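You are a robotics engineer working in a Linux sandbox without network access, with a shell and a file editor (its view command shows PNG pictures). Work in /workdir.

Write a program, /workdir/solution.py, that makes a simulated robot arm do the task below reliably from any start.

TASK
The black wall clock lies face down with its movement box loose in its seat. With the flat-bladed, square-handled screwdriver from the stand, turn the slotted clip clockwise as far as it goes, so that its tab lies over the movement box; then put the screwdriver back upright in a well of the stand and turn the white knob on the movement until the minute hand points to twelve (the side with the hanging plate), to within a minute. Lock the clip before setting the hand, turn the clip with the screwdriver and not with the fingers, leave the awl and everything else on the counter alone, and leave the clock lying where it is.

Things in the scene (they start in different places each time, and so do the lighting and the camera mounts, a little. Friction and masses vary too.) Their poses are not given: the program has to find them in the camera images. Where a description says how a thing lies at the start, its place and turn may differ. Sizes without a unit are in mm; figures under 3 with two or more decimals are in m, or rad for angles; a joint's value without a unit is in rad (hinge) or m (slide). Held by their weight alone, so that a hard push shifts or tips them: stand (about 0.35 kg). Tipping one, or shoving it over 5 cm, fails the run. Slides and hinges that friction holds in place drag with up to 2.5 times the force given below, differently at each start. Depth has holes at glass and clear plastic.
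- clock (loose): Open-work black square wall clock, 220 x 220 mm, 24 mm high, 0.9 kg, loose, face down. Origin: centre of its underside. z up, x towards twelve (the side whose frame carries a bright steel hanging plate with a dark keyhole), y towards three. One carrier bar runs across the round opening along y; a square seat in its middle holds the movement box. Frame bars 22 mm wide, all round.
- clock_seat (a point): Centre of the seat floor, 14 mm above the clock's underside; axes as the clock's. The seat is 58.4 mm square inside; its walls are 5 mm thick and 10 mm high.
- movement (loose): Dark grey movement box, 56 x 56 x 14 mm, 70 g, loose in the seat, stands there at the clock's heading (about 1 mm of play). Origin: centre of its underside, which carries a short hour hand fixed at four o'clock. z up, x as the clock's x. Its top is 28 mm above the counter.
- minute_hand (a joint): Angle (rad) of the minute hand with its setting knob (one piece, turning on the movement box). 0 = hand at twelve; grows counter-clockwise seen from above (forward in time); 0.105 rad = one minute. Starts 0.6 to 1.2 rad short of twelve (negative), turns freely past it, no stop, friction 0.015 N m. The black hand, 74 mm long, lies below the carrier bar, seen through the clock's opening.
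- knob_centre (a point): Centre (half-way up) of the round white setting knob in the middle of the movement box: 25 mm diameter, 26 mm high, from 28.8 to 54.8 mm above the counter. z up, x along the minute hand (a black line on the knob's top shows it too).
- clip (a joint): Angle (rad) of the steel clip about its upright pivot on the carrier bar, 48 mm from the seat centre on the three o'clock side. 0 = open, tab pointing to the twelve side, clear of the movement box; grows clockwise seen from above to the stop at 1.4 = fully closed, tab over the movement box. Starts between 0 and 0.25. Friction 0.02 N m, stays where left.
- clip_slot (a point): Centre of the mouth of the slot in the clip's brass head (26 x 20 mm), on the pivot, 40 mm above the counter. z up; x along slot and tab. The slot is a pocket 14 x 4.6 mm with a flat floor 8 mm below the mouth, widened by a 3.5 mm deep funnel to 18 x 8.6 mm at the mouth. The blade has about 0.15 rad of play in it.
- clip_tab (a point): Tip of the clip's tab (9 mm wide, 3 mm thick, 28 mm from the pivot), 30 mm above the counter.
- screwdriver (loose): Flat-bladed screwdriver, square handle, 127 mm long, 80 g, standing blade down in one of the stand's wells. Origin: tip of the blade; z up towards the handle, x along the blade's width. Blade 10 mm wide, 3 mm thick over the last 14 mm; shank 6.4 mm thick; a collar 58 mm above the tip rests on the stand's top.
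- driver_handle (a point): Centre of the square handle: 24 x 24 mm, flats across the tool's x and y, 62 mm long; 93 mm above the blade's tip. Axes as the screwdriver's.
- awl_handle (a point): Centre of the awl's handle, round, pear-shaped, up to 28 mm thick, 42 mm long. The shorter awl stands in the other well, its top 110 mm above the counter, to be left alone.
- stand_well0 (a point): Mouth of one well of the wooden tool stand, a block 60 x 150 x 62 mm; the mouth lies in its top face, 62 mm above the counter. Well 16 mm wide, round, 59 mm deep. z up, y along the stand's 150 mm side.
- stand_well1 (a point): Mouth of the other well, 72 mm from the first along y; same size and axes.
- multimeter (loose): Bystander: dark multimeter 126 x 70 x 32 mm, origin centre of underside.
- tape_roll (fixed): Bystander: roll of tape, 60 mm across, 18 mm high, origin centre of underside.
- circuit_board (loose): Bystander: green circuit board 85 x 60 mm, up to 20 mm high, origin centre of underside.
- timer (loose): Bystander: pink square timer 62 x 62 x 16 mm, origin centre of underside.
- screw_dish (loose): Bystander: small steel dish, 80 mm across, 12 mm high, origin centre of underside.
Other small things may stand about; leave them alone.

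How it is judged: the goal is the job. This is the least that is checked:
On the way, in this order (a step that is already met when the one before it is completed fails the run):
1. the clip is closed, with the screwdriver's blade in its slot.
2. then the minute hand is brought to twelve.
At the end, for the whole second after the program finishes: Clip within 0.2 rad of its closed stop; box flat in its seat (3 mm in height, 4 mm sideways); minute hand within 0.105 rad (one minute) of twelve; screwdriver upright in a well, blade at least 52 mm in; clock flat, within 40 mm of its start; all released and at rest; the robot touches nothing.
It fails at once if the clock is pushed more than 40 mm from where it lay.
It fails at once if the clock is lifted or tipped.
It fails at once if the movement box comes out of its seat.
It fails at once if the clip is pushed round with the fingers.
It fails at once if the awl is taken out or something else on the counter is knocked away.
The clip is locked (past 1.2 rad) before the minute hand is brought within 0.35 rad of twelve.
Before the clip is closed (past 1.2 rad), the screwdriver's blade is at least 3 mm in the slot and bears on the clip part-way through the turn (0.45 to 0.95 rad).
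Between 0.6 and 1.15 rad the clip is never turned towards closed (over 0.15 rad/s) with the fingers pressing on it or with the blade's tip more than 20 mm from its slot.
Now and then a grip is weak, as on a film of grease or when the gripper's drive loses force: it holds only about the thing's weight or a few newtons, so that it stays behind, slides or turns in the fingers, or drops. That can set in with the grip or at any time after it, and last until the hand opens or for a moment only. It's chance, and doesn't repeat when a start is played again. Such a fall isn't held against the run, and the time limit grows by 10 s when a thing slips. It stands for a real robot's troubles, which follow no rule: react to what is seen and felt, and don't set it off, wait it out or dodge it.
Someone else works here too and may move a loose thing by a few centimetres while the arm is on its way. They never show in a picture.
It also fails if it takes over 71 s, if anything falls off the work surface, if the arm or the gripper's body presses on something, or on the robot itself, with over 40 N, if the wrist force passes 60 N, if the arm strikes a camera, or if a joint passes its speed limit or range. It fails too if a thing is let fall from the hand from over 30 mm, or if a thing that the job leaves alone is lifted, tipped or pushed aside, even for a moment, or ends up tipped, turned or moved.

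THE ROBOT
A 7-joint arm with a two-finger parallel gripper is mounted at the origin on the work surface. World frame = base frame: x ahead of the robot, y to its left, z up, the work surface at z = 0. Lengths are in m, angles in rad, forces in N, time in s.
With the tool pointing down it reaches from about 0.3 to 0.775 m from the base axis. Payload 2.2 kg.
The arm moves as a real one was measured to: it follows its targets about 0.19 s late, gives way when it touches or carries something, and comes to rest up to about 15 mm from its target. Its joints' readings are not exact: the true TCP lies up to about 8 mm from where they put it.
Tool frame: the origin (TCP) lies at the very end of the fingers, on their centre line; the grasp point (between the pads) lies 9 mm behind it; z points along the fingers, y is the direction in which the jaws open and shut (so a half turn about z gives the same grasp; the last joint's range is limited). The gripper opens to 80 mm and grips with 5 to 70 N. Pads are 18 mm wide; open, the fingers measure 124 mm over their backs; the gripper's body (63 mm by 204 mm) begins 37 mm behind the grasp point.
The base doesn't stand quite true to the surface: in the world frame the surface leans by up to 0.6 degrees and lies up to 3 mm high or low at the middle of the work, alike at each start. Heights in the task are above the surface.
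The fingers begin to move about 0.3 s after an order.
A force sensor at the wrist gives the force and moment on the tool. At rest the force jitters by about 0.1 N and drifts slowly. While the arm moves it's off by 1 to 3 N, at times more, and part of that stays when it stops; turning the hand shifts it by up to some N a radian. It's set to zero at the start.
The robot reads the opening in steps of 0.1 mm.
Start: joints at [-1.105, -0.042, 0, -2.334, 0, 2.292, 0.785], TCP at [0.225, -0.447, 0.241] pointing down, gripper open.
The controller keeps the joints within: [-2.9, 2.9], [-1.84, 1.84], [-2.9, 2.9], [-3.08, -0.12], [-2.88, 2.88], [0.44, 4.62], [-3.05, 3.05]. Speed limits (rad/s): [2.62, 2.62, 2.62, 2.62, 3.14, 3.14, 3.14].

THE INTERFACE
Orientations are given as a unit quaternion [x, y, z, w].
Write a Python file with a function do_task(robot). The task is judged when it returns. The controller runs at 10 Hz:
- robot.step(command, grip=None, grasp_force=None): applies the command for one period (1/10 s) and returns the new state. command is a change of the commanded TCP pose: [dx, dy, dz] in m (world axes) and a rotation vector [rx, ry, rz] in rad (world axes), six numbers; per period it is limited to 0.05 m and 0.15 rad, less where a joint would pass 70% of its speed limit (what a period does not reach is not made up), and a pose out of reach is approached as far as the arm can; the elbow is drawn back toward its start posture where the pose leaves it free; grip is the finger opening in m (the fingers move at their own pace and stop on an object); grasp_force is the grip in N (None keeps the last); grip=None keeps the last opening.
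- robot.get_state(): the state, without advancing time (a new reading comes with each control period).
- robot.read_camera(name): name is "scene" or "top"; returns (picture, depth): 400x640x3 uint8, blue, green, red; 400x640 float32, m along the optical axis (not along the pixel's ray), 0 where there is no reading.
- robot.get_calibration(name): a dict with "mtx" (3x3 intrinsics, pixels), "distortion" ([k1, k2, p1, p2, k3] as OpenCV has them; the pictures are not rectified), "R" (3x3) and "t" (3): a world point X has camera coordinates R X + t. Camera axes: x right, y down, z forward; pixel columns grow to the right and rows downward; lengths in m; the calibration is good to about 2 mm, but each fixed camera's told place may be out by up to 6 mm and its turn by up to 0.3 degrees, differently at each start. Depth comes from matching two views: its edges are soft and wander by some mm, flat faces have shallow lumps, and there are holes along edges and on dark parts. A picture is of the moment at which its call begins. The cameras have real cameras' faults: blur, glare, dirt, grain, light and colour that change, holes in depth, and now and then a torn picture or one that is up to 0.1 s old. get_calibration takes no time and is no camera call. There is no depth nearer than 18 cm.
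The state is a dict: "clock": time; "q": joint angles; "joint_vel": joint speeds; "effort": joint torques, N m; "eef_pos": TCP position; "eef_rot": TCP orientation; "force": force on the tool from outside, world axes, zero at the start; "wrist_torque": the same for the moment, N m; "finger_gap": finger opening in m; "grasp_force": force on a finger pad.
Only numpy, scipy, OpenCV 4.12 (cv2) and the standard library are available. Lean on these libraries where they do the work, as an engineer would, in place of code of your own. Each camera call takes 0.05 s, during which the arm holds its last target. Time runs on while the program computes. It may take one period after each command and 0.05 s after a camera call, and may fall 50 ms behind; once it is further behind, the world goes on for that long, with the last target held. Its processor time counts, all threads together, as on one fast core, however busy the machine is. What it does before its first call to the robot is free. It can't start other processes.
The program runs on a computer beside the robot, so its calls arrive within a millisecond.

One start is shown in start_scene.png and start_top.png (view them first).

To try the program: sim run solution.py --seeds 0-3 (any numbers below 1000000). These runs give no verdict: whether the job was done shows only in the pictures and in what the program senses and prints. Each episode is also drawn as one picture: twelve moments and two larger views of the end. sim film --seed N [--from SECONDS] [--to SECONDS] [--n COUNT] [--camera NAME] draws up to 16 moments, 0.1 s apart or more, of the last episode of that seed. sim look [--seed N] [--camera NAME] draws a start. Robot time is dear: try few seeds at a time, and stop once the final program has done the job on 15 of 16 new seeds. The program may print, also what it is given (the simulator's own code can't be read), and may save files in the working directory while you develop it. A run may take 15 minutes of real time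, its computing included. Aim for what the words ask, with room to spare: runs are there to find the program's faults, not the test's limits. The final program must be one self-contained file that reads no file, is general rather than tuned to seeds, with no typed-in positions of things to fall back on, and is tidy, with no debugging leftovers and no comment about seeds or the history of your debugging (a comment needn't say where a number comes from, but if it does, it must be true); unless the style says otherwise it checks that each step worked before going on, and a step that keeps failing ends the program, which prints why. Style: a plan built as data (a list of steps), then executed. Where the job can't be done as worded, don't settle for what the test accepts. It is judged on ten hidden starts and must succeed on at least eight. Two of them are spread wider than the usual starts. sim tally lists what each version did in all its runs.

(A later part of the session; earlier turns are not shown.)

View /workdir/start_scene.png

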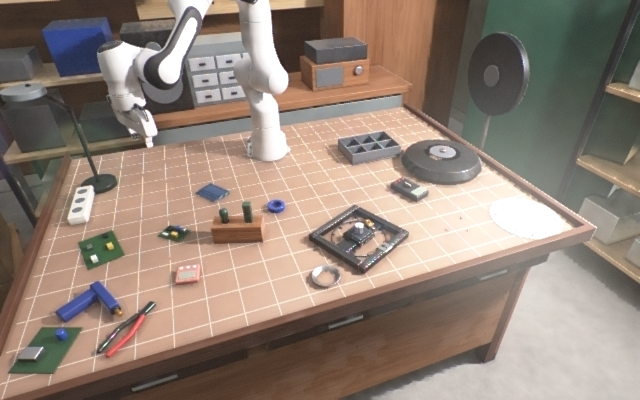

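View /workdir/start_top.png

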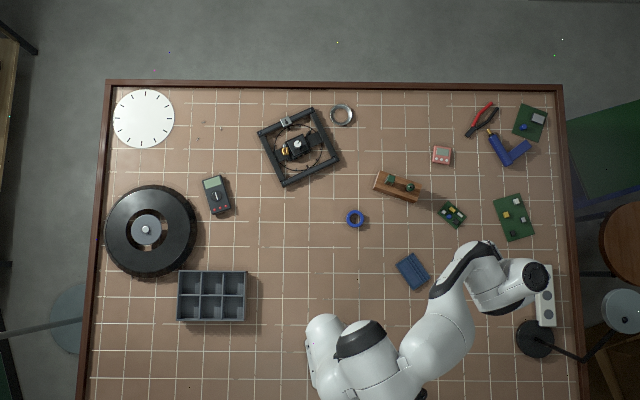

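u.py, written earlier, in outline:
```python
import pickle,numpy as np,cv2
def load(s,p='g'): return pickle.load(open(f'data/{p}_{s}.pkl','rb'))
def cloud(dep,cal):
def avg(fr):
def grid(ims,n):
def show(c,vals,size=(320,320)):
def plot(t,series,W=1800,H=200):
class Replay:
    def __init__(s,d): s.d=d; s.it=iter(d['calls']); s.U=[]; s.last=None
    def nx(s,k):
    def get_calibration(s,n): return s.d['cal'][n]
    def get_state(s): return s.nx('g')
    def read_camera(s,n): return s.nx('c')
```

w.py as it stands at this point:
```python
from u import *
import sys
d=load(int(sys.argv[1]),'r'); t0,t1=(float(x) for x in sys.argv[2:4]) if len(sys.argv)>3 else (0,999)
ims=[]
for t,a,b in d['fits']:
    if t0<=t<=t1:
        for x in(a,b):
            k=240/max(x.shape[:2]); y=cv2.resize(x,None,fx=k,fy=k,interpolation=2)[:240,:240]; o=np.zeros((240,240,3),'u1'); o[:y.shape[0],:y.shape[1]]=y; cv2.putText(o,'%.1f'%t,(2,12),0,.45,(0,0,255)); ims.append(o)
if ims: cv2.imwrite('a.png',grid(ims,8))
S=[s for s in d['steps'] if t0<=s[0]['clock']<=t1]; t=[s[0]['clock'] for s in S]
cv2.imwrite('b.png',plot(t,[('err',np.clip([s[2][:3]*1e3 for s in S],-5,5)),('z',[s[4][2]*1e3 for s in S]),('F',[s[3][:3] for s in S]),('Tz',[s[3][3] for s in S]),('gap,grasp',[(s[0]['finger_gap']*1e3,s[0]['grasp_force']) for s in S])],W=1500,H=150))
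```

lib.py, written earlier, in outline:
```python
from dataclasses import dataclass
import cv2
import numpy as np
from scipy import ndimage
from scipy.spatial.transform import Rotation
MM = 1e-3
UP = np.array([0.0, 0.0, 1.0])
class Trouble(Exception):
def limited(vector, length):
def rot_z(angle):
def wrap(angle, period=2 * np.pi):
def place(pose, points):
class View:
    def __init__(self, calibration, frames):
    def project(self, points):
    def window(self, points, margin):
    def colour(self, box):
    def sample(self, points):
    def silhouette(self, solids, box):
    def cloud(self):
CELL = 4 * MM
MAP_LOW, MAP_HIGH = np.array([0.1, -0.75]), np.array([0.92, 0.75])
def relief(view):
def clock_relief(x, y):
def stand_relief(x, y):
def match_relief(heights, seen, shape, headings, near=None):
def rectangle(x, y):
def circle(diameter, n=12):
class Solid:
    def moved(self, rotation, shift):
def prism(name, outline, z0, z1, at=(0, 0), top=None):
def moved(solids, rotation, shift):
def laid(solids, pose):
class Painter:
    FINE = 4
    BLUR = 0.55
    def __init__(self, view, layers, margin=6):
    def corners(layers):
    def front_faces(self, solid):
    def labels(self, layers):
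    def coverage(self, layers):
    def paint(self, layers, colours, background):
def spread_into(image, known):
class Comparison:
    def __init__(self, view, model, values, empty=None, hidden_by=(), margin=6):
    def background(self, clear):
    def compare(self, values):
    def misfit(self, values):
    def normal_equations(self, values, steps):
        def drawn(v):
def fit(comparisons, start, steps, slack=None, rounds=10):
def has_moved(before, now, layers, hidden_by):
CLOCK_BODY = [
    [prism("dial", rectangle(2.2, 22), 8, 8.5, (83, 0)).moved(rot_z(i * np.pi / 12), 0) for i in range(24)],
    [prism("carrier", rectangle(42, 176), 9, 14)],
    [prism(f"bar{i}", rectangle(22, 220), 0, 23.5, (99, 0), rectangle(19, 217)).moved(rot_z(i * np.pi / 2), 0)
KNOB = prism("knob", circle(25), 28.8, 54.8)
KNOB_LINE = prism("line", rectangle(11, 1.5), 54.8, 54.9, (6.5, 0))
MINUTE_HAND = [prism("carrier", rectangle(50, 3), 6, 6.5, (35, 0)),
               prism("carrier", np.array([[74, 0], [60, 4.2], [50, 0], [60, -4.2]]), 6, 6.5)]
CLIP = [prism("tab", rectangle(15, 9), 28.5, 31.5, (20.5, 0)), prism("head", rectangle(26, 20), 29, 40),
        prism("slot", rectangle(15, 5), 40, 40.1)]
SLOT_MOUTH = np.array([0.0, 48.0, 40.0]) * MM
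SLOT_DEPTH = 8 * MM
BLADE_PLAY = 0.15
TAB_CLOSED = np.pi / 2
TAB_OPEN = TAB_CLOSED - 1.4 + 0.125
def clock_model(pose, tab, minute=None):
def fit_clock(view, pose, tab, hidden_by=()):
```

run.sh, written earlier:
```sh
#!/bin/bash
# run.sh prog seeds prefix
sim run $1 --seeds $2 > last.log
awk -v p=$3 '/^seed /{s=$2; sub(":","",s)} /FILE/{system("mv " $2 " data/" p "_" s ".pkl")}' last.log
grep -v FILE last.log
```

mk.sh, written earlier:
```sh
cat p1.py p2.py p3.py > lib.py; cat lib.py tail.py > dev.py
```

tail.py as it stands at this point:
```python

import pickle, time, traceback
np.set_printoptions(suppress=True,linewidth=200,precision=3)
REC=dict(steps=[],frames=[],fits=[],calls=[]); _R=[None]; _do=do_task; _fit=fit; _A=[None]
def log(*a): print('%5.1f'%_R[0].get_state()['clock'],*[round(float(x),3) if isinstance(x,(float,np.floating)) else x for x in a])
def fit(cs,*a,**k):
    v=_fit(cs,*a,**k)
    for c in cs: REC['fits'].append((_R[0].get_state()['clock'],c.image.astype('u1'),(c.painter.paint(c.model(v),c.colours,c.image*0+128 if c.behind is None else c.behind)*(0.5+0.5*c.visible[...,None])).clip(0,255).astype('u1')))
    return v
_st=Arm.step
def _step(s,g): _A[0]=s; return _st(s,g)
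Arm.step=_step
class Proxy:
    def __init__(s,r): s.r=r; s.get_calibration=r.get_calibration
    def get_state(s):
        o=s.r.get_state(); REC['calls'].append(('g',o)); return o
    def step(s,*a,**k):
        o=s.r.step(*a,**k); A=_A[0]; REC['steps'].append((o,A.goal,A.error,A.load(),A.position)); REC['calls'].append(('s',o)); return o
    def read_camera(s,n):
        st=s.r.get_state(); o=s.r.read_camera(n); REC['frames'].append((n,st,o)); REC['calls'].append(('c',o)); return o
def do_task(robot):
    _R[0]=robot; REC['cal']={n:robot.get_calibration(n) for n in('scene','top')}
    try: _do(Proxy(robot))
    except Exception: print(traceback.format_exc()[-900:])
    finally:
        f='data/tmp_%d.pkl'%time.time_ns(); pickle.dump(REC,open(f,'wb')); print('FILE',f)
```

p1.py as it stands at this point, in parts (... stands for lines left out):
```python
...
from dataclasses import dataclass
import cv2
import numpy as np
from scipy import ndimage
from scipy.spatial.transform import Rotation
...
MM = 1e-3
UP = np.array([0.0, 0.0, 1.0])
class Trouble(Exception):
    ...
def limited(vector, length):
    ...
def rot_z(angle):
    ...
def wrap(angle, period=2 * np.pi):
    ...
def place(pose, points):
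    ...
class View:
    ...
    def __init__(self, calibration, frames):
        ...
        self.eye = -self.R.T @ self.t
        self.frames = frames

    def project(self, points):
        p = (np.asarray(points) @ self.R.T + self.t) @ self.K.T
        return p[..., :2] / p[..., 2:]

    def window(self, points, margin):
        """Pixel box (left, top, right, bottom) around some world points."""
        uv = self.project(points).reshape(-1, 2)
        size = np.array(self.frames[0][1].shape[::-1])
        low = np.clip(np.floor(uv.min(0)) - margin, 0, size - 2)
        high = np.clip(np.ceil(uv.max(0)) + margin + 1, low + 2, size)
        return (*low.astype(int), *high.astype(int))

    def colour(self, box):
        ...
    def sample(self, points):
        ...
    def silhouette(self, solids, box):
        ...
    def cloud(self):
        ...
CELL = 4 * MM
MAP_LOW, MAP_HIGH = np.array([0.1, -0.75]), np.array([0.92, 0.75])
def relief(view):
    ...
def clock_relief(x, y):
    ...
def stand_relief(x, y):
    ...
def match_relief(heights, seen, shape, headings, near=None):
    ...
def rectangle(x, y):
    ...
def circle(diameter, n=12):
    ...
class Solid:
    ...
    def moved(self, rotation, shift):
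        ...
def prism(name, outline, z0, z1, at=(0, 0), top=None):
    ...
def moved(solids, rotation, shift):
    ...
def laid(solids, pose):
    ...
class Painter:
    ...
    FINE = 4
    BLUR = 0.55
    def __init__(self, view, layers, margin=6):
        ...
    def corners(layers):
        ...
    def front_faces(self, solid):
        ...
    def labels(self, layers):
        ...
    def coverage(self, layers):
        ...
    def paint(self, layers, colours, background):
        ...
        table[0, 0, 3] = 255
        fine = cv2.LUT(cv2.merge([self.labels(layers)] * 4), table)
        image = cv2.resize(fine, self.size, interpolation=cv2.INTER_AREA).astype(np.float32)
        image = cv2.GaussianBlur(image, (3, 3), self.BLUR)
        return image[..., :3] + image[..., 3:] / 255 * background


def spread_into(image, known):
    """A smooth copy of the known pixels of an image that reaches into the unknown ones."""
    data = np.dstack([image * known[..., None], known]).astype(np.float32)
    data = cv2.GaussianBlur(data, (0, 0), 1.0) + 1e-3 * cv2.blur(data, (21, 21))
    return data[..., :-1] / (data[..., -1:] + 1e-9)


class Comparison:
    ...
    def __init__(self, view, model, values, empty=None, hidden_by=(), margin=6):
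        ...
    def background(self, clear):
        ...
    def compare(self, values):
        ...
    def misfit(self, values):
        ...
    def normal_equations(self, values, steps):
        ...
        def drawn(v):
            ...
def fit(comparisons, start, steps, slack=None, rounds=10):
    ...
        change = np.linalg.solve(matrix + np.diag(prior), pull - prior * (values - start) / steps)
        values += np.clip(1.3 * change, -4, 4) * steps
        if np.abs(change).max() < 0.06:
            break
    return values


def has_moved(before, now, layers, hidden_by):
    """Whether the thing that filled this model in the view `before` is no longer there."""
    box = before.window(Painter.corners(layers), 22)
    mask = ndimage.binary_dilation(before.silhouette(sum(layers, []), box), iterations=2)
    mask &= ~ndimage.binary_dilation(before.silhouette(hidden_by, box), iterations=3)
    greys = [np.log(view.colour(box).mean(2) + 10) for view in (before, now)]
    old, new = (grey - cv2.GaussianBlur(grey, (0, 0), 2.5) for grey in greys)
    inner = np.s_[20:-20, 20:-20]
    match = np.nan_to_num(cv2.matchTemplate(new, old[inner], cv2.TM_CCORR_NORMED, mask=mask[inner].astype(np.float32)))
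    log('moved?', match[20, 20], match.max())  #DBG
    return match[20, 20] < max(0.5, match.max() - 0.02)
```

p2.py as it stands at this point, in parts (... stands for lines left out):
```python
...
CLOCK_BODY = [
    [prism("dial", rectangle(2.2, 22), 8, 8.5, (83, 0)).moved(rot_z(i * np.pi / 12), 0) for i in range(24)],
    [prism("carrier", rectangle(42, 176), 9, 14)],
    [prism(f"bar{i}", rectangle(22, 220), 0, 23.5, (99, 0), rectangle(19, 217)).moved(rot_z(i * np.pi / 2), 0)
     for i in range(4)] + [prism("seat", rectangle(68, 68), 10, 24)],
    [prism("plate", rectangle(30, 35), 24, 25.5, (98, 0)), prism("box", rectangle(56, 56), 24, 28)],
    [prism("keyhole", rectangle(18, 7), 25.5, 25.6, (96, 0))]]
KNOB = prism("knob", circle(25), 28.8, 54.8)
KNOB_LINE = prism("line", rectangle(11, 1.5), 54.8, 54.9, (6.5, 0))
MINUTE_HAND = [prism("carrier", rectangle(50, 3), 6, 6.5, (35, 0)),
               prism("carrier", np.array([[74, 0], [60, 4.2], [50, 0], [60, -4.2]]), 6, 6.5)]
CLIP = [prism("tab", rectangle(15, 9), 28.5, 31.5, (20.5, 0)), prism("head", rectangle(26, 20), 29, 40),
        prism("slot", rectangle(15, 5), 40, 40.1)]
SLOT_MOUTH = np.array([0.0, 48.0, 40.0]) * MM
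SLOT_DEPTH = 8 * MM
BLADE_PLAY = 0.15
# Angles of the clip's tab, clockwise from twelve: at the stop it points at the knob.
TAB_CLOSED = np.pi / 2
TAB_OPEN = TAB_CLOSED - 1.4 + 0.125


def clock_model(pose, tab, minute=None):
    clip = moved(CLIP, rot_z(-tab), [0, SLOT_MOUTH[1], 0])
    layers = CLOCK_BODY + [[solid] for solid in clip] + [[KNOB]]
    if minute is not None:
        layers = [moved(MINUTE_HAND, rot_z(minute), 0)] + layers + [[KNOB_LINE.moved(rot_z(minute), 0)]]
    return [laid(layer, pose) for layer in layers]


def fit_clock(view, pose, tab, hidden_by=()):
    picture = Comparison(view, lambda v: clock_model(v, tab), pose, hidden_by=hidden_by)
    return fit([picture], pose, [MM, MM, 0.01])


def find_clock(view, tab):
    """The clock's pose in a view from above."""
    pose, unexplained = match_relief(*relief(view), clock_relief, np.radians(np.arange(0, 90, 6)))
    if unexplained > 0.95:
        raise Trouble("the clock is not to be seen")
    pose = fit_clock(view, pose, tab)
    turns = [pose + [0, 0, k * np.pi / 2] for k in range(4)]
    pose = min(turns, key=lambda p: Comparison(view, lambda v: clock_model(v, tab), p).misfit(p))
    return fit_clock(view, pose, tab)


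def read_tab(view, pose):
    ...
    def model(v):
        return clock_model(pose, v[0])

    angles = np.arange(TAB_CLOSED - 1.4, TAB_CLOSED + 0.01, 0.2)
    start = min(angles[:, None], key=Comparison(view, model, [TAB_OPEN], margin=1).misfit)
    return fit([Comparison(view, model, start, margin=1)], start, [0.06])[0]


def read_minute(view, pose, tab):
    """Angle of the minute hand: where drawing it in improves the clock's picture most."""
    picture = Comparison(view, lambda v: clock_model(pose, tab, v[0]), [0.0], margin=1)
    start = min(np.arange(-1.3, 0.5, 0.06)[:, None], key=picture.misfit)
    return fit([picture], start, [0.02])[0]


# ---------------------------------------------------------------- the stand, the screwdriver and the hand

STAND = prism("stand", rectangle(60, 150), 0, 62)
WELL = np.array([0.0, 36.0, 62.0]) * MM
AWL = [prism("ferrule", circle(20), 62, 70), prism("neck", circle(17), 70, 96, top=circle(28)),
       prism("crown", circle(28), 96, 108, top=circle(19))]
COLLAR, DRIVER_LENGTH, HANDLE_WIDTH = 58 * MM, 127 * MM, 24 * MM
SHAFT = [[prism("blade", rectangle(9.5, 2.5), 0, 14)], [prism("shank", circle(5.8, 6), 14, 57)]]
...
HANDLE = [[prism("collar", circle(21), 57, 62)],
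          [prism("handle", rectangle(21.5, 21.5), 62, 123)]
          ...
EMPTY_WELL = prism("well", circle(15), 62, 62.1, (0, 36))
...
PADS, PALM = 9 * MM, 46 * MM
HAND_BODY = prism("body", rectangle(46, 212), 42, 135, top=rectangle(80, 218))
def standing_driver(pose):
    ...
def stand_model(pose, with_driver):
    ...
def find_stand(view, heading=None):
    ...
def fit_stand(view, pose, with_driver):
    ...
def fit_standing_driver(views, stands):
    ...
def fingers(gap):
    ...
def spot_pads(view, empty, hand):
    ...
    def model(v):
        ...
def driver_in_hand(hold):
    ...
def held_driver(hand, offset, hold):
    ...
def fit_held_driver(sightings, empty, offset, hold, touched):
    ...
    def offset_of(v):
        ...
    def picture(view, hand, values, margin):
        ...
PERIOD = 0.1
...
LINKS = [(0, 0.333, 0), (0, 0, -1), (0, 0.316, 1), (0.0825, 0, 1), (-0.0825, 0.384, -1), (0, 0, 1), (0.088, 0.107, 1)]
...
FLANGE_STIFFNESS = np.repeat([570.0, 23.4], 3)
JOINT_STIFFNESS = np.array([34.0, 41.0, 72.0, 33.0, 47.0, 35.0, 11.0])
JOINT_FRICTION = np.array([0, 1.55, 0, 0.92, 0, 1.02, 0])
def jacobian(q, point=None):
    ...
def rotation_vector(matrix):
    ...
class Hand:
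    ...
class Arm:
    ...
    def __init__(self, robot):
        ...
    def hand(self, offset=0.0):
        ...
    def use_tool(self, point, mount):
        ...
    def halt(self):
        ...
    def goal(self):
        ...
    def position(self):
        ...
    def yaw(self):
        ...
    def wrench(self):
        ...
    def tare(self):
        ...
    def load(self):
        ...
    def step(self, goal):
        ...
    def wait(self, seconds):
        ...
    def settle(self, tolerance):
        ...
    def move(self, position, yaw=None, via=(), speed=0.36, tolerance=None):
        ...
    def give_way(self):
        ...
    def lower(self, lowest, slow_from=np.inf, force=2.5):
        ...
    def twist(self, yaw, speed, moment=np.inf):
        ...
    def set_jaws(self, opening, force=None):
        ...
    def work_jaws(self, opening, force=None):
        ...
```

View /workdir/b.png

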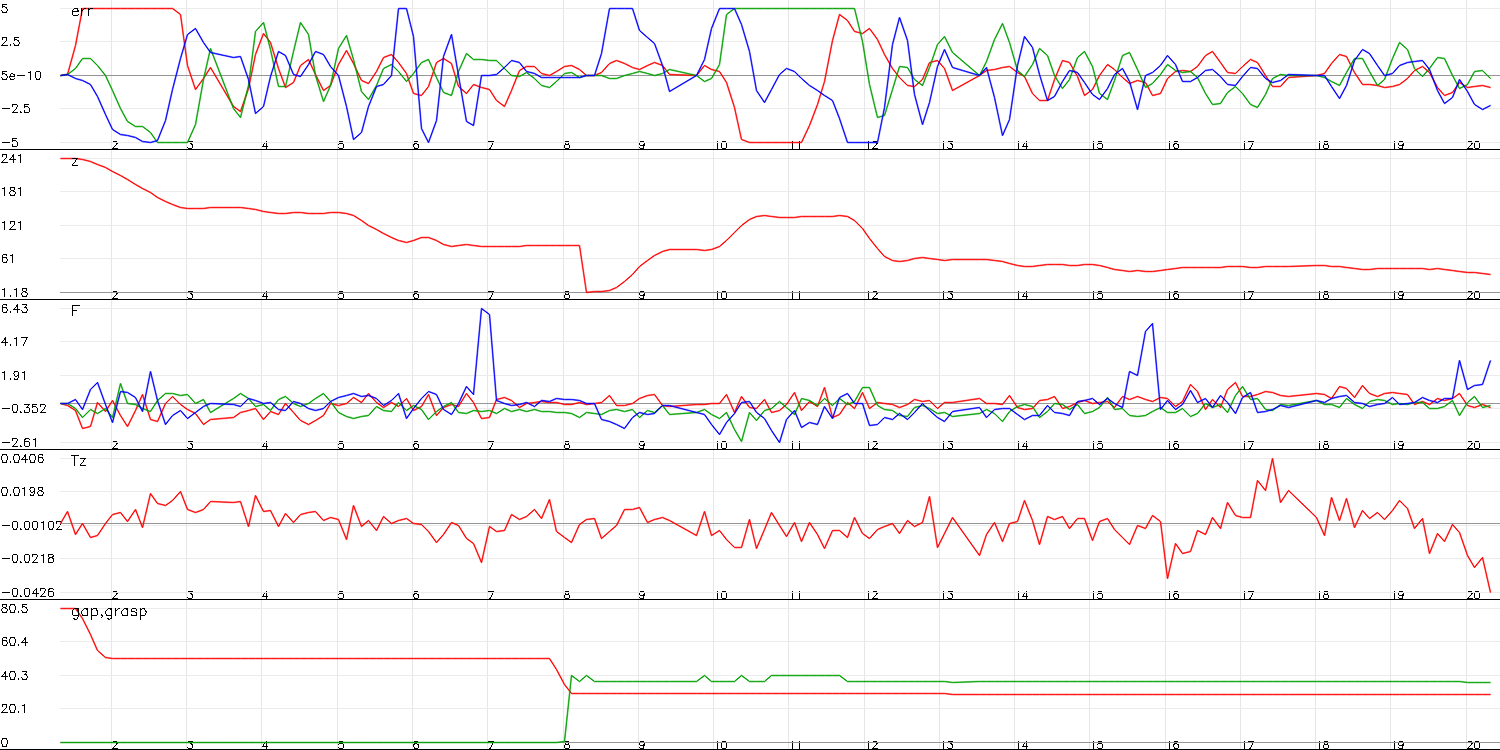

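```bash
cd /workdir; ls -la data/tmp* data/r_*; cat > salv.py <<'E'
import pickle,glob,numpy as np,os
from u import *
for f in glob.glob('data/tmp*'):
    up=pickle._Unpickler(open(f,'rb'))
    try: up.load()
    except Exception as e: pass
    items=[x for st in up.metastack+[up.stack] for x in st]
    steps=[x for x in items if isinstance(x,list) and x and len(x[0])==5][0]
    fr=[x for x in up.memo.values() if isinstance(x,tuple) and len(x)==3 and isinstance(x[0],str) and x[0] in('top','scene')]
    T=steps[-1][0]['clock']; s=1 if T>75 else 3 if T>60 else 2; g=load(s)
    print(s,len(fr),fr[-1][1]['clock'])
    pickle.dump(dict(steps=steps,frames=fr,fits=[],cal={n:g[n+'_cal'] for n in('top','scene')}),open(f'data/r_{s}.pkl','wb'));os.remove(f)
for s in range(4):
    d=load(s,'r');L=[]
    for n,st,o in d.pop('frames'):
        if L and L[-1][0]==n and st['clock']-L[-1][1]['clock']<.25: L[-1][1]=st;L[-1][2].append(o)
        else: L.append([n,st,[o]])
    d['looks']=L;d.pop('calls',0);pickle.dump(d,open(f'data/a_{s}.pkl','wb'));print([(l[0],round(l[1]['clock'],1)) for l in L])
E
python3 salv.py
python3 - <<'E'
s=open('/workdir/tail.py').read()
a=s.index("class Proxy");b=s.index("def do_task")
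s=s[:a]+'''class Proxy:
    def __init__(s,r): s.r=r; s.get_calibration=r.get_calibration; s.get_state=r.get_state; s.read_camera=r.read_camera
    def step(s,*a,**k):
        o=s.r.step(*a,**k); A=_A[0]; REC['steps'].append((o,A.goal,A.error,A.load(),A.position,A.yaw)); return o
_look=Job.look
def look(s,n,*a):
    v=_look(s,n,*a); REC['looks'].append((n,s.arm.state,v)); return v
Job.look=look
'''+s[b:]
s=s.replace("frames=[],fits=[],calls=[]","looks=[],fits=[]").replace("        f='data","        REC['looks']=[(n,st,[(np.rint(v.colour((0,0,640,400))).astype('u1'),v.frames[-1][1])]) for n,st,v in REC['looks']]\n        f='data")
open('/workdir/tail.py','w').write(s)
E
sed -i 's#/FILE/#/^ *FILE/#' run.sh; python3 w.py 3 5 42
cat > v8.py <<'E'
from u import *
from lib import *
ims=[]
for s in(2,3):
    d=load(s,'a')
    for n,st,fr in d['looks']:
        if n=='top':
            v=View(d['cal'][n],fr);p=find_clock(v,1.)
            gy,gx=np.mgrid[100:-100:450j,-100:100:450j];P=place(p,np.dstack([gx,gy,gx*0+6])*MM);box=v.window(P,3)
            ims.append(cv2.remap(v.colour(box),(v.project(P)-box[:2]).astype('f4'),None,2).clip(0,255).astype('u1'))
cv2.imwrite('a.png',grid(ims,4))
E
python3 v8.py
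```

View /workdir/b.png

View /workdir/a.png

```text
-rw-r--r-- 1 agent agent 61684008 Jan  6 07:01 data/r_0.pkl
-rw-r--r-- 1 agent agent 47127446 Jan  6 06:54 data/r_3.pkl
-rw-r--r-- 1 agent agent 67108864 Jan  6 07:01 data/tmp_1799218885150482658.pkl
-rw-r--r-- 1 agent agent 67108864 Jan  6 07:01 data/tmp_1799218906639978628.pkl
-rw-r--r-- 1 agent agent 67108864 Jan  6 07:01 data/tmp_1799218915431021316.pkl
2 37 37.175
3 37 37.3
1 37 41.475
[('top', 0.2), ('scene', 0.5), ('scene', 3.9), ('scene', 11.5), ('scene', 15.6), ('scene', 34.2), ('scene', 38.4), ('scene', 42.2)]
[('top', 0.2), ('scene', 0.5), ('scene', 3.8), ('scene', 11.7), ('scene', 16.4), ('top', 34.7), ('scene', 34.9), ('scene', 37.7), ('scene', 41.5)]
[('top', 0.2), ('scene', 0.5), ('scene', 3.9), ('scene', 11.6), ('scene', 15.7), ('top', 25.6), ('scene', 25.8), ('scene', 28.2), ('scene', 37.2)]
[('top', 0.2), ('scene', 0.5), ('scene', 3.6), ('scene', 12.0), ('scene', 16.1), ('top', 26.2), ('scene', 26.4), ('scene', 29.3), ('scene', 37.3)]
```

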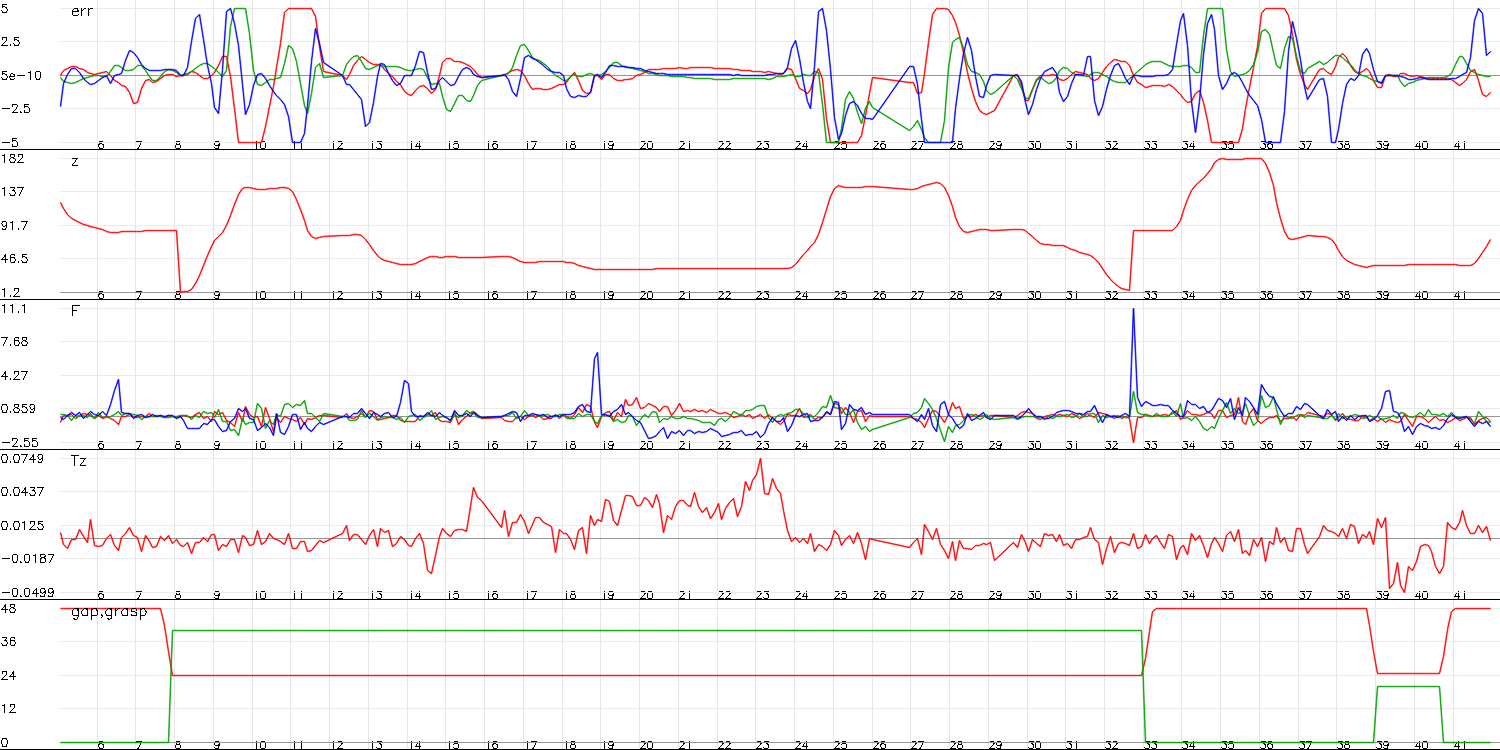

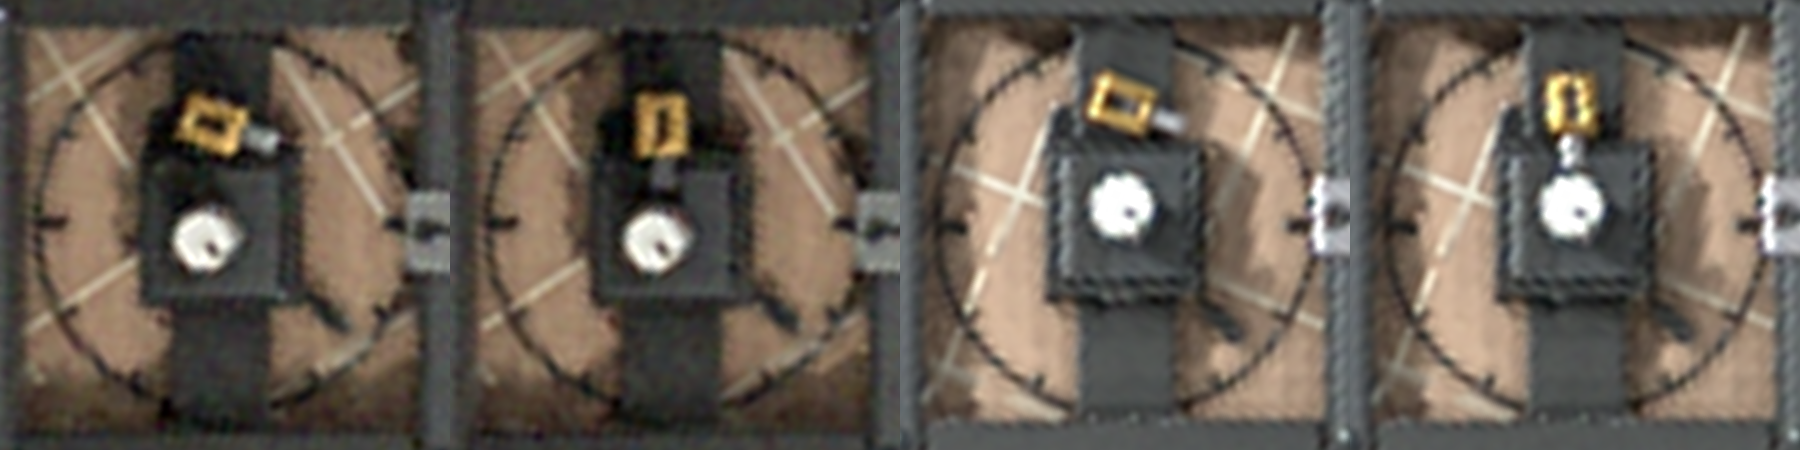

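```bash
cd /workdir; python3 - <<'E'
s=open('p1.py').read()
s=s.replace('''    def window(self''','''    def point_at(self, pixel, height):
        ray = self.R.T @ np.linalg.solve(self.K, [*pixel, 1.0])
        return self.eye + ray * (height - self.eye[2]) / ray[2]

    def window(self''')
s=s.replace('''def has_moved(''','''def shift_onto_dark(view, solids, reach):
    """Level shift, of up to `reach` pixels, that lays the solids' outline best over a dark shape in the picture."""
    corners = Painter.corners([solids])
    box = view.window(corners, reach + 3)
    outline = view.silhouette(solids, box)[reach:-reach, reach:-reach].astype(np.float32)
    match = cv2.matchTemplate(np.log(view.colour(box)[..., 2] + 10), outline, cv2.TM_CCOEFF)
    centre = corners.mean(0)
    return view.point_at(view.project(centre) + cv2.minMaxLoc(match)[2] - reach, centre[2]) - centre


def has_moved(''')
open('p1.py','w').write(s)
s=open('p2.py').read()
a=s.index("def fit_clock");b=s.index("def find_clock")
s=s[:a]+'''def fit_clock(view, pose, tab, turn_slack=0.3):
    pose = pose + shift_onto_dark(view, laid(CLOCK_BODY[1] + CLOCK_BODY[2], pose), 8)
    picture = Comparison(view, lambda v: clock_model(v, tab), pose)
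    return fit([picture], pose, [MM, MM, 0.01], [0.03, 0.03, turn_slack])


'''+s[b:]
a=s.index("def read_minute");b=s.index("# ---------------------------------------------------------------- the stand")
s=s[:a]+'''class DialComparison(Comparison):
    """Keeps whatever has the clock's own colour, the minute hand above all, out of the background."""

    def background(self, clear):
        metal = cv2.blur(spread_into(cv2.medianBlur(self.image, 5), self.metal), (9, 9))
        return spread_into(self.image, clear * (np.linalg.norm(self.image - metal, axis=2) / 50) ** 4, 1.5)


def read_minute(view, pose, tab):
    """Angle of the minute hand: where drawing it in improves the clock's picture most."""
    picture = DialComparison(view, lambda v: clock_model(pose, tab, v[0]), [0.0], margin=1)
    picture.metal = ndimage.binary_erosion(view.silhouette(laid(CLOCK_BODY[1] + CLOCK_BODY[2], pose), picture.painter.box))
    picture.metal &= ~ndimage.binary_dilation(view.silhouette(laid([KNOB, CLOCK_BODY[3][0]], pose), picture.painter.box))
    start = min(np.arange(-1.3, 0.5, 0.06)[:, None], key=picture.misfit)
    global PIC; PIC = picture #DBG
    return fit([picture], start, [0.02])[0]


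'''+s[b:]
open('p2.py','w').write(s)
s=open('p1.py').read()
s=s.replace("def spread_into(image, known):","def spread_into(image, known, blur=1.0):").replace("(0, 0), 1.0) +","(0, 0), blur) +")
open('p1.py','w').write(s)
E
sh mk.sh; cat > v9.py <<'E'
from u import *
from lib import *
import lib
np.set_printoptions(suppress=True,linewidth=200,precision=2)
ims=[]
for s in range(12):
    d=load(s); T,S=[View(d[n+'_cal'],d[n][:5]) for n in('top','scene')]
    a=find_clock(T,TAB_OPEN);tab=read_tab(T,a);b=fit_clock(S,a,tab);b2=fit_clock(S,a+[.009,-.007,0],tab,.002);m=read_minute(T,a,tab)
    A=np.arange(-1.3,.5,.03);e=np.array([lib.PIC.misfit([x])**2 for x in A])
    print(s,round(tab,2),(b-a)/MM,(b2-a)/MM,round(m,3))
    gy,gx=np.mgrid[40:-90:390j,-10:97:320j];P=place(a,np.dstack([gx,gy,gx*0+6])*MM);box=T.window(P,3)
    im=cv2.remap(T.colour(box),(T.project(P)-box[:2]).astype('f4'),None,2).clip(0,255).astype('u1')
    r=78+14*(e.max()-e)/np.ptp(e);cv2.polylines(im,[np.c_[30+3*r*np.cos(A),120-3*r*np.sin(A)].astype('i4')],False,(0,255,255))
    for r in(45,60,74):cv2.circle(im,(int(30+3*r*np.cos(m)),int(120-3*r*np.sin(m))),1,(0,0,255),-1)
    ims.append(im)
cv2.imwrite('a.png',grid(ims,6))
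ims=[]
for s in range(4):
    d=load(s,'a');V=lambda i:View(d['cal']['scene'],d['looks'][i][2]);E=V(1)
    for i in(3,4):
        st=d['looks'][i][1];h=Hand(st['eef_pos'],Rotation.from_quat(st['eef_rot']).as_matrix()*[1,-1,-1],st['finger_gap'])
        o=np.array([[-8.6,8.7,2],[11.5,5.6,2.4],[6.5,10.3,2.4],[9.8,6.8,2.8]][s])*MM
        for k in range(2):
            c=Comparison(V(i),lambda v:held_driver(h,np.r_[v,o[2]],[0,.002,0]),o[:2],E,[HAND_BODY.moved(h.rotation,h.position+o)])
            o[:2]=fit([c],o[:2],[MM,MM])
        print(s,i,o/MM);ims+=show(c,o[:2],(240,420))
cv2.imwrite('b.png',grid(ims,8))
E
OPENBLAS_NUM_THREADS=1 python3 v9.py
```

View /workdir/a.png

View /workdir/b.png

```text
0 0.31 [-17.33   2.3    1.69] [-17.41   2.41   0.16] -0.778
1 0.38 [  9.6  -13.74   0.41] [  9.58 -13.73   0.31] -0.793
2 0.31 [-6.01  0.88  9.46] [-5.58  0.59  3.34] -0.696
3 0.35 [ 4.84 -1.95 17.92] [ 4.52 -0.91  2.53] -0.939
4 0.33 [-2.91  4.04 10.89] [-2.86  4.02  5.26] -1.1
5 0.3 [-1.25 -1.36  9.05] [-1.3  -1.28  3.84] -1.05
6 0.46 [19.37 -7.34  1.69] [19.35 -7.34  0.46] -1.072
7 0.44 [-4.17  5.57 -3.84] [-4.1   5.59 -1.61] -1.061
8 0.32 [12.13 -1.2   2.07] [12.28 -1.25  0.84] -0.614
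9 0.32 [-11.45   0.41  12.44] [-11.05   0.37   2.26] -1.051
10 0.32 [4.59 3.49 5.07] [4.74 3.43 3.6 ] 0.229
11 0.27 [4.84 0.75 2.23] [4.9  0.76 0.92] -1.058
0 3 [-16.44   8.9    2.  ]
0 4 [-13.27   7.88   2.  ]
1 3 [6.58 1.46 2.4 ]
1 4 [4.29 0.55 2.4 ]
2 3 [0.43 9.5  2.4 ]
2 4 [-0.12  8.18  2.4 ]
3 3 [0.39 0.7  2.8 ]
3 4 [15.36 -4.21  2.8 ]
```

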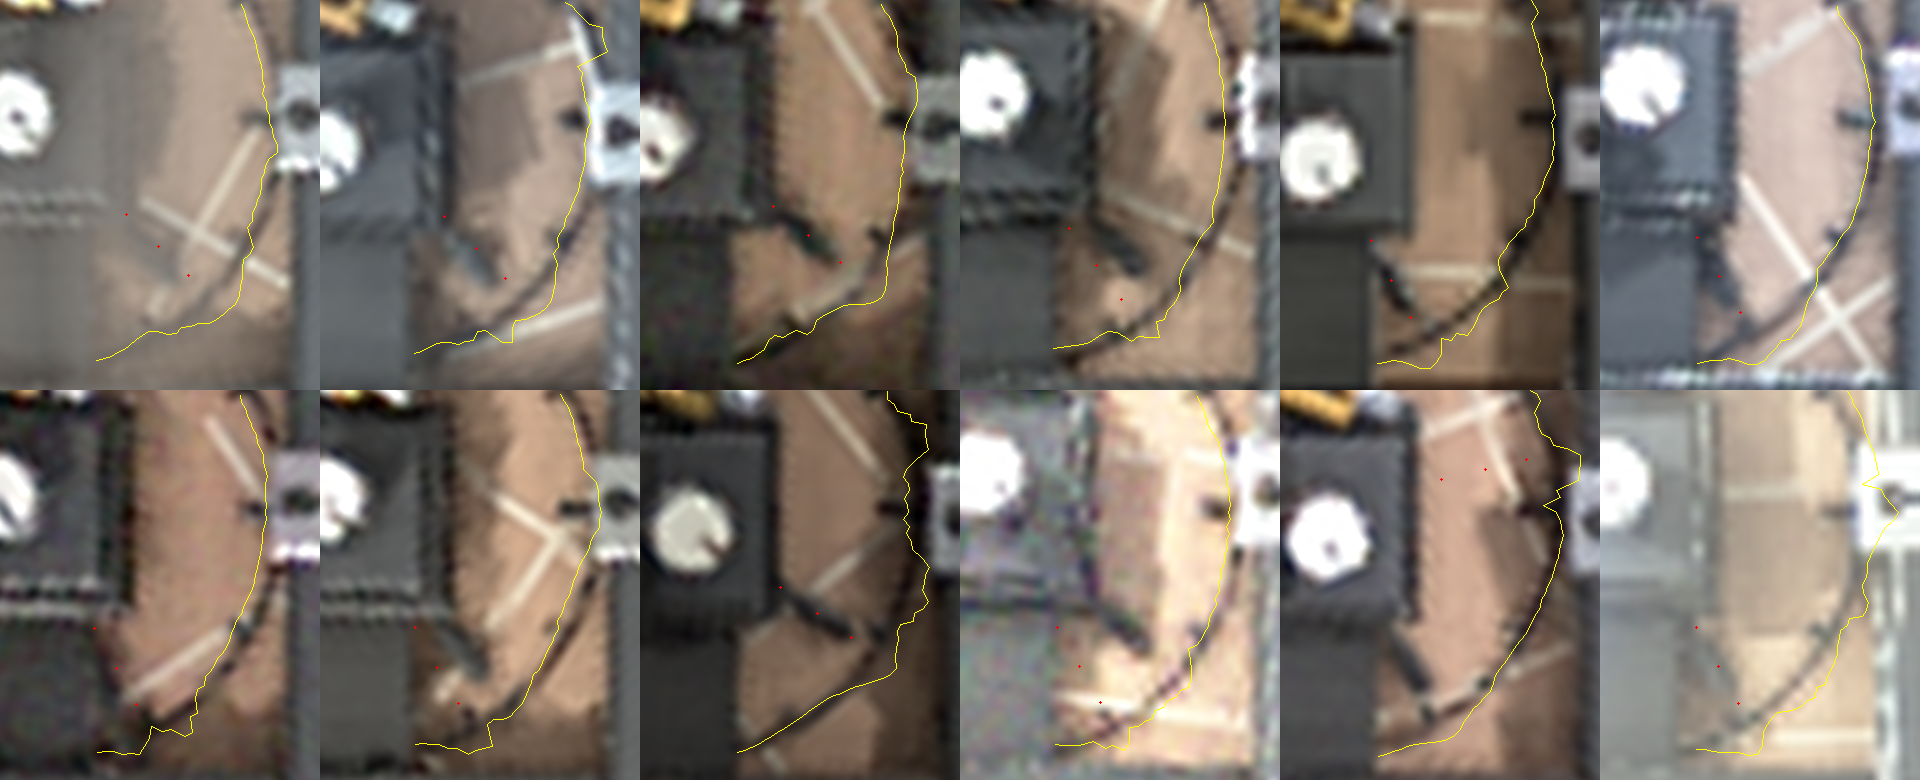

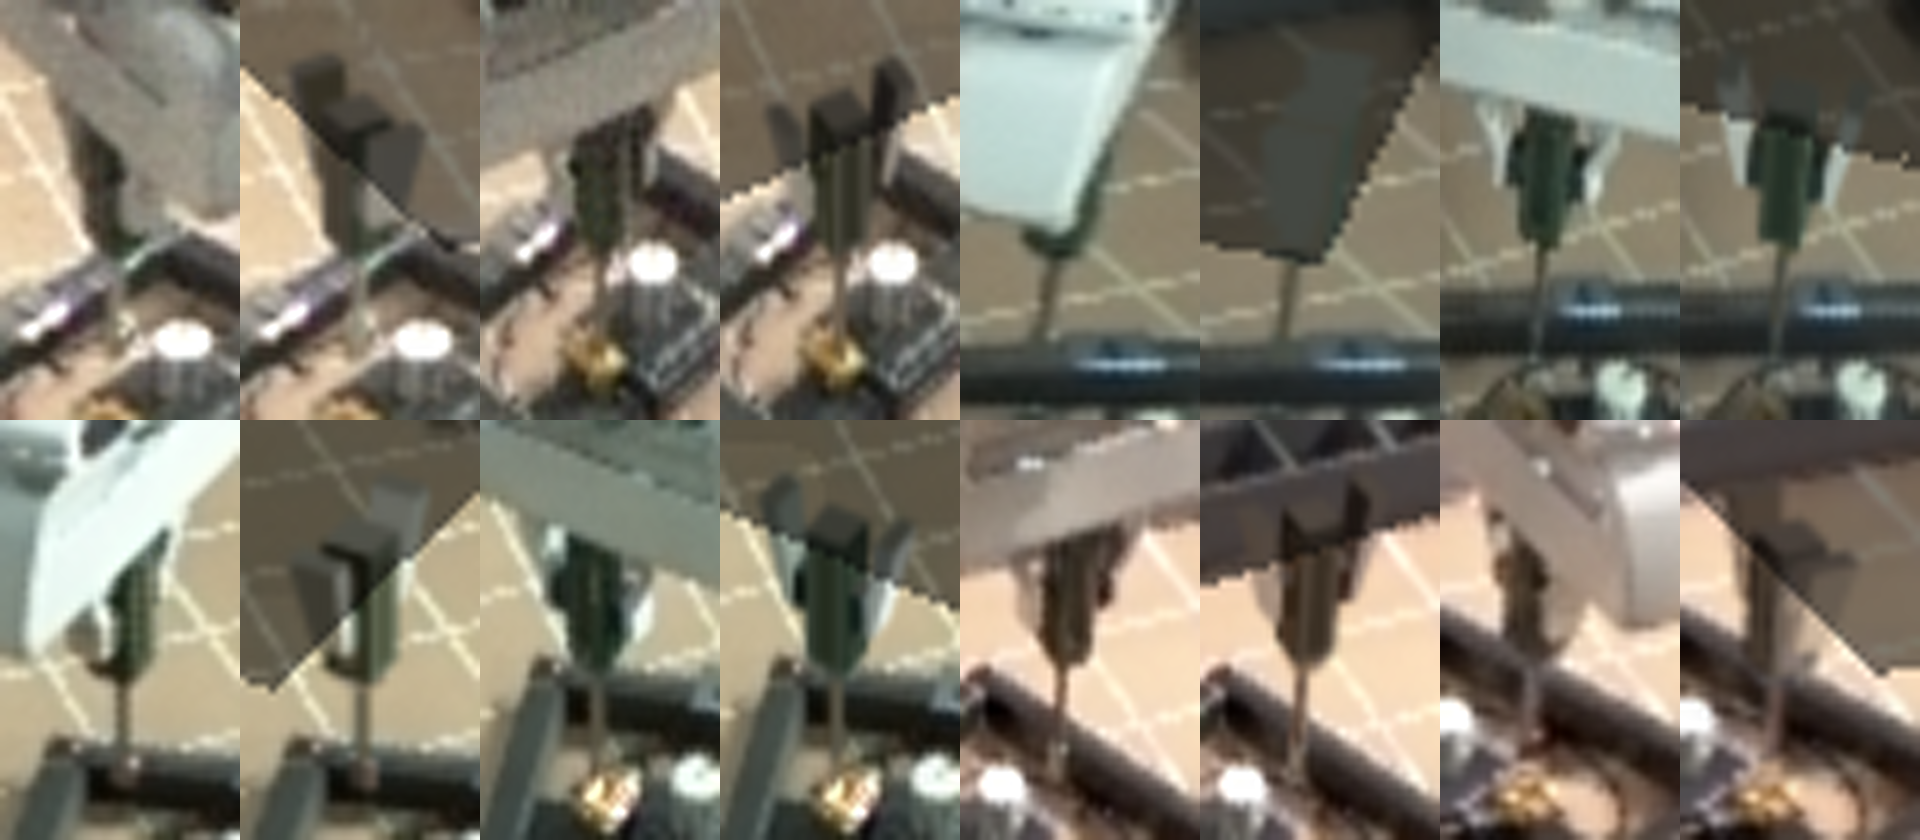

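```bash
cd /workdir; python3 - <<'E'
s=open('p2.py').read()
a=s.index("class DialComparison");b=s.index("# ---------------------------------------------------------------- the stand")
s=s[:a]+'''def read_minute(view, pose):
    """Angle of the minute hand: the ray through the opening whose colour is most like the carrier bar's."""
    angles = np.arange(-1.35, 0.7, 0.01)
    radius, angle = np.meshgrid(np.arange(53, 70) * MM, angles)
    rays = place(pose, np.dstack([radius * np.cos(angle), radius * np.sin(angle), np.full(angle.shape, 6 * MM)]))
    at_carrier = rays + (view.eye - rays) * 8 * MM / view.eye[2]
    open_to_view = np.minimum(*[(p[..., :2] - pose[:2]) @ rot_z(pose[2])[:2, 0] for p in (rays, at_carrier)]) > 22.5 * MM
    carrier = np.dstack([*np.mgrid[6:17, -72:-50], np.full((11, 22), 14)]) * MM
    ratio = np.log(view.sample(rays) + 10) - np.log(np.median(view.sample(place(pose, carrier)), axis=(0, 1)) + 10)
    brighter = ratio.mean(2)
    unlike = 0.5 * np.maximum(brighter, 0) + np.linalg.norm(ratio - brighter[..., None], axis=2)
    usual = np.median(unlike[open_to_view])
    unlike = np.where(open_to_view, np.minimum(unlike, usual), 0.7 * usual)
    profile = ndimage.gaussian_filter1d(unlike.mean(1), 2)
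    best = profile.argmin()
    near = slice(max(best - 12, 0), best + 13)
    rim = min(profile[near.start:best + 1].max(), profile[best:near.stop].max())
    global PIC; PIC = angles, profile / usual #DBG
    if profile[best] > 0.68 * usual:
        raise Trouble("the minute hand is not to be seen")
    return np.average(angles[near], weights=np.maximum(rim - profile[near], 1e-6) ** 2)


'''+s[b:]
a=s.index("KNOB_LINE = ");b=s.index("CLIP = [");s=s[:a]+s[b:]
a=s.index("    if minute is not None");b=s.index("    return [laid(layer, pose) for layer in layers]");s=s[:a]+s[b:]
s=s.replace("tab, minute=None)","tab)")
open('p2.py','w').write(s)
s=open('p1.py').read()
s=s.replace("def spread_into(image, known, blur=1.0):","def spread_into(image, known):").replace("(0, 0), blur) +","(0, 0), 1.0) +")
open('p1.py','w').write(s)
E
sh mk.sh; cat > v10.py <<'E'
from u import *
from lib import *
import lib,sys
ims=[]
if len(sys.argv)==1: Ts=[View(d['top_cal'],d['top'][:5]) for d in map(load,range(12))]
else: Ts=[View(d['cal']['top'],[l for l in d['looks'] if l[0]=='top'][i][2]) for s in sys.argv[1:] for d in [load(s,'r')] for i in(0,-1)]
for T in Ts:
    a=find_clock(T,TAB_OPEN)
    try: m=read_minute(T,a)
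    except Trouble: m=3
    A,e=lib.PIC
    gy,gx=np.mgrid[65:-90:310j,-20:100:240j];P=place(a,np.dstack([gx,gy,gx*0+6])*MM);box=T.window(P,3)
    im=cv2.remap(T.colour(box),(T.project(P)-box[:2]).astype('f4'),None,2).clip(0,255).astype('u1')
    r=80+18*(1-e);cv2.polylines(im,[np.c_[40+2*r*np.cos(A),130-2*r*np.sin(A)].astype('i4')],False,(0,255,255))
    for r in(45,60,74):cv2.circle(im,(round(40+2*r*np.cos(m)),round(130-2*r*np.sin(m))),1,(0,0,255),-1)
    cv2.putText(im,'%.2f (%.2f)'%(m,e.min()),(110,14),0,.45,(0,0,255));ims.append(im)
cv2.imwrite('a.png',grid(ims,8 if len(sys.argv)>1 else 6))
E
python3 w.py 1; python3 v10.py
```

View /workdir/a.png

View /workdir/b.png

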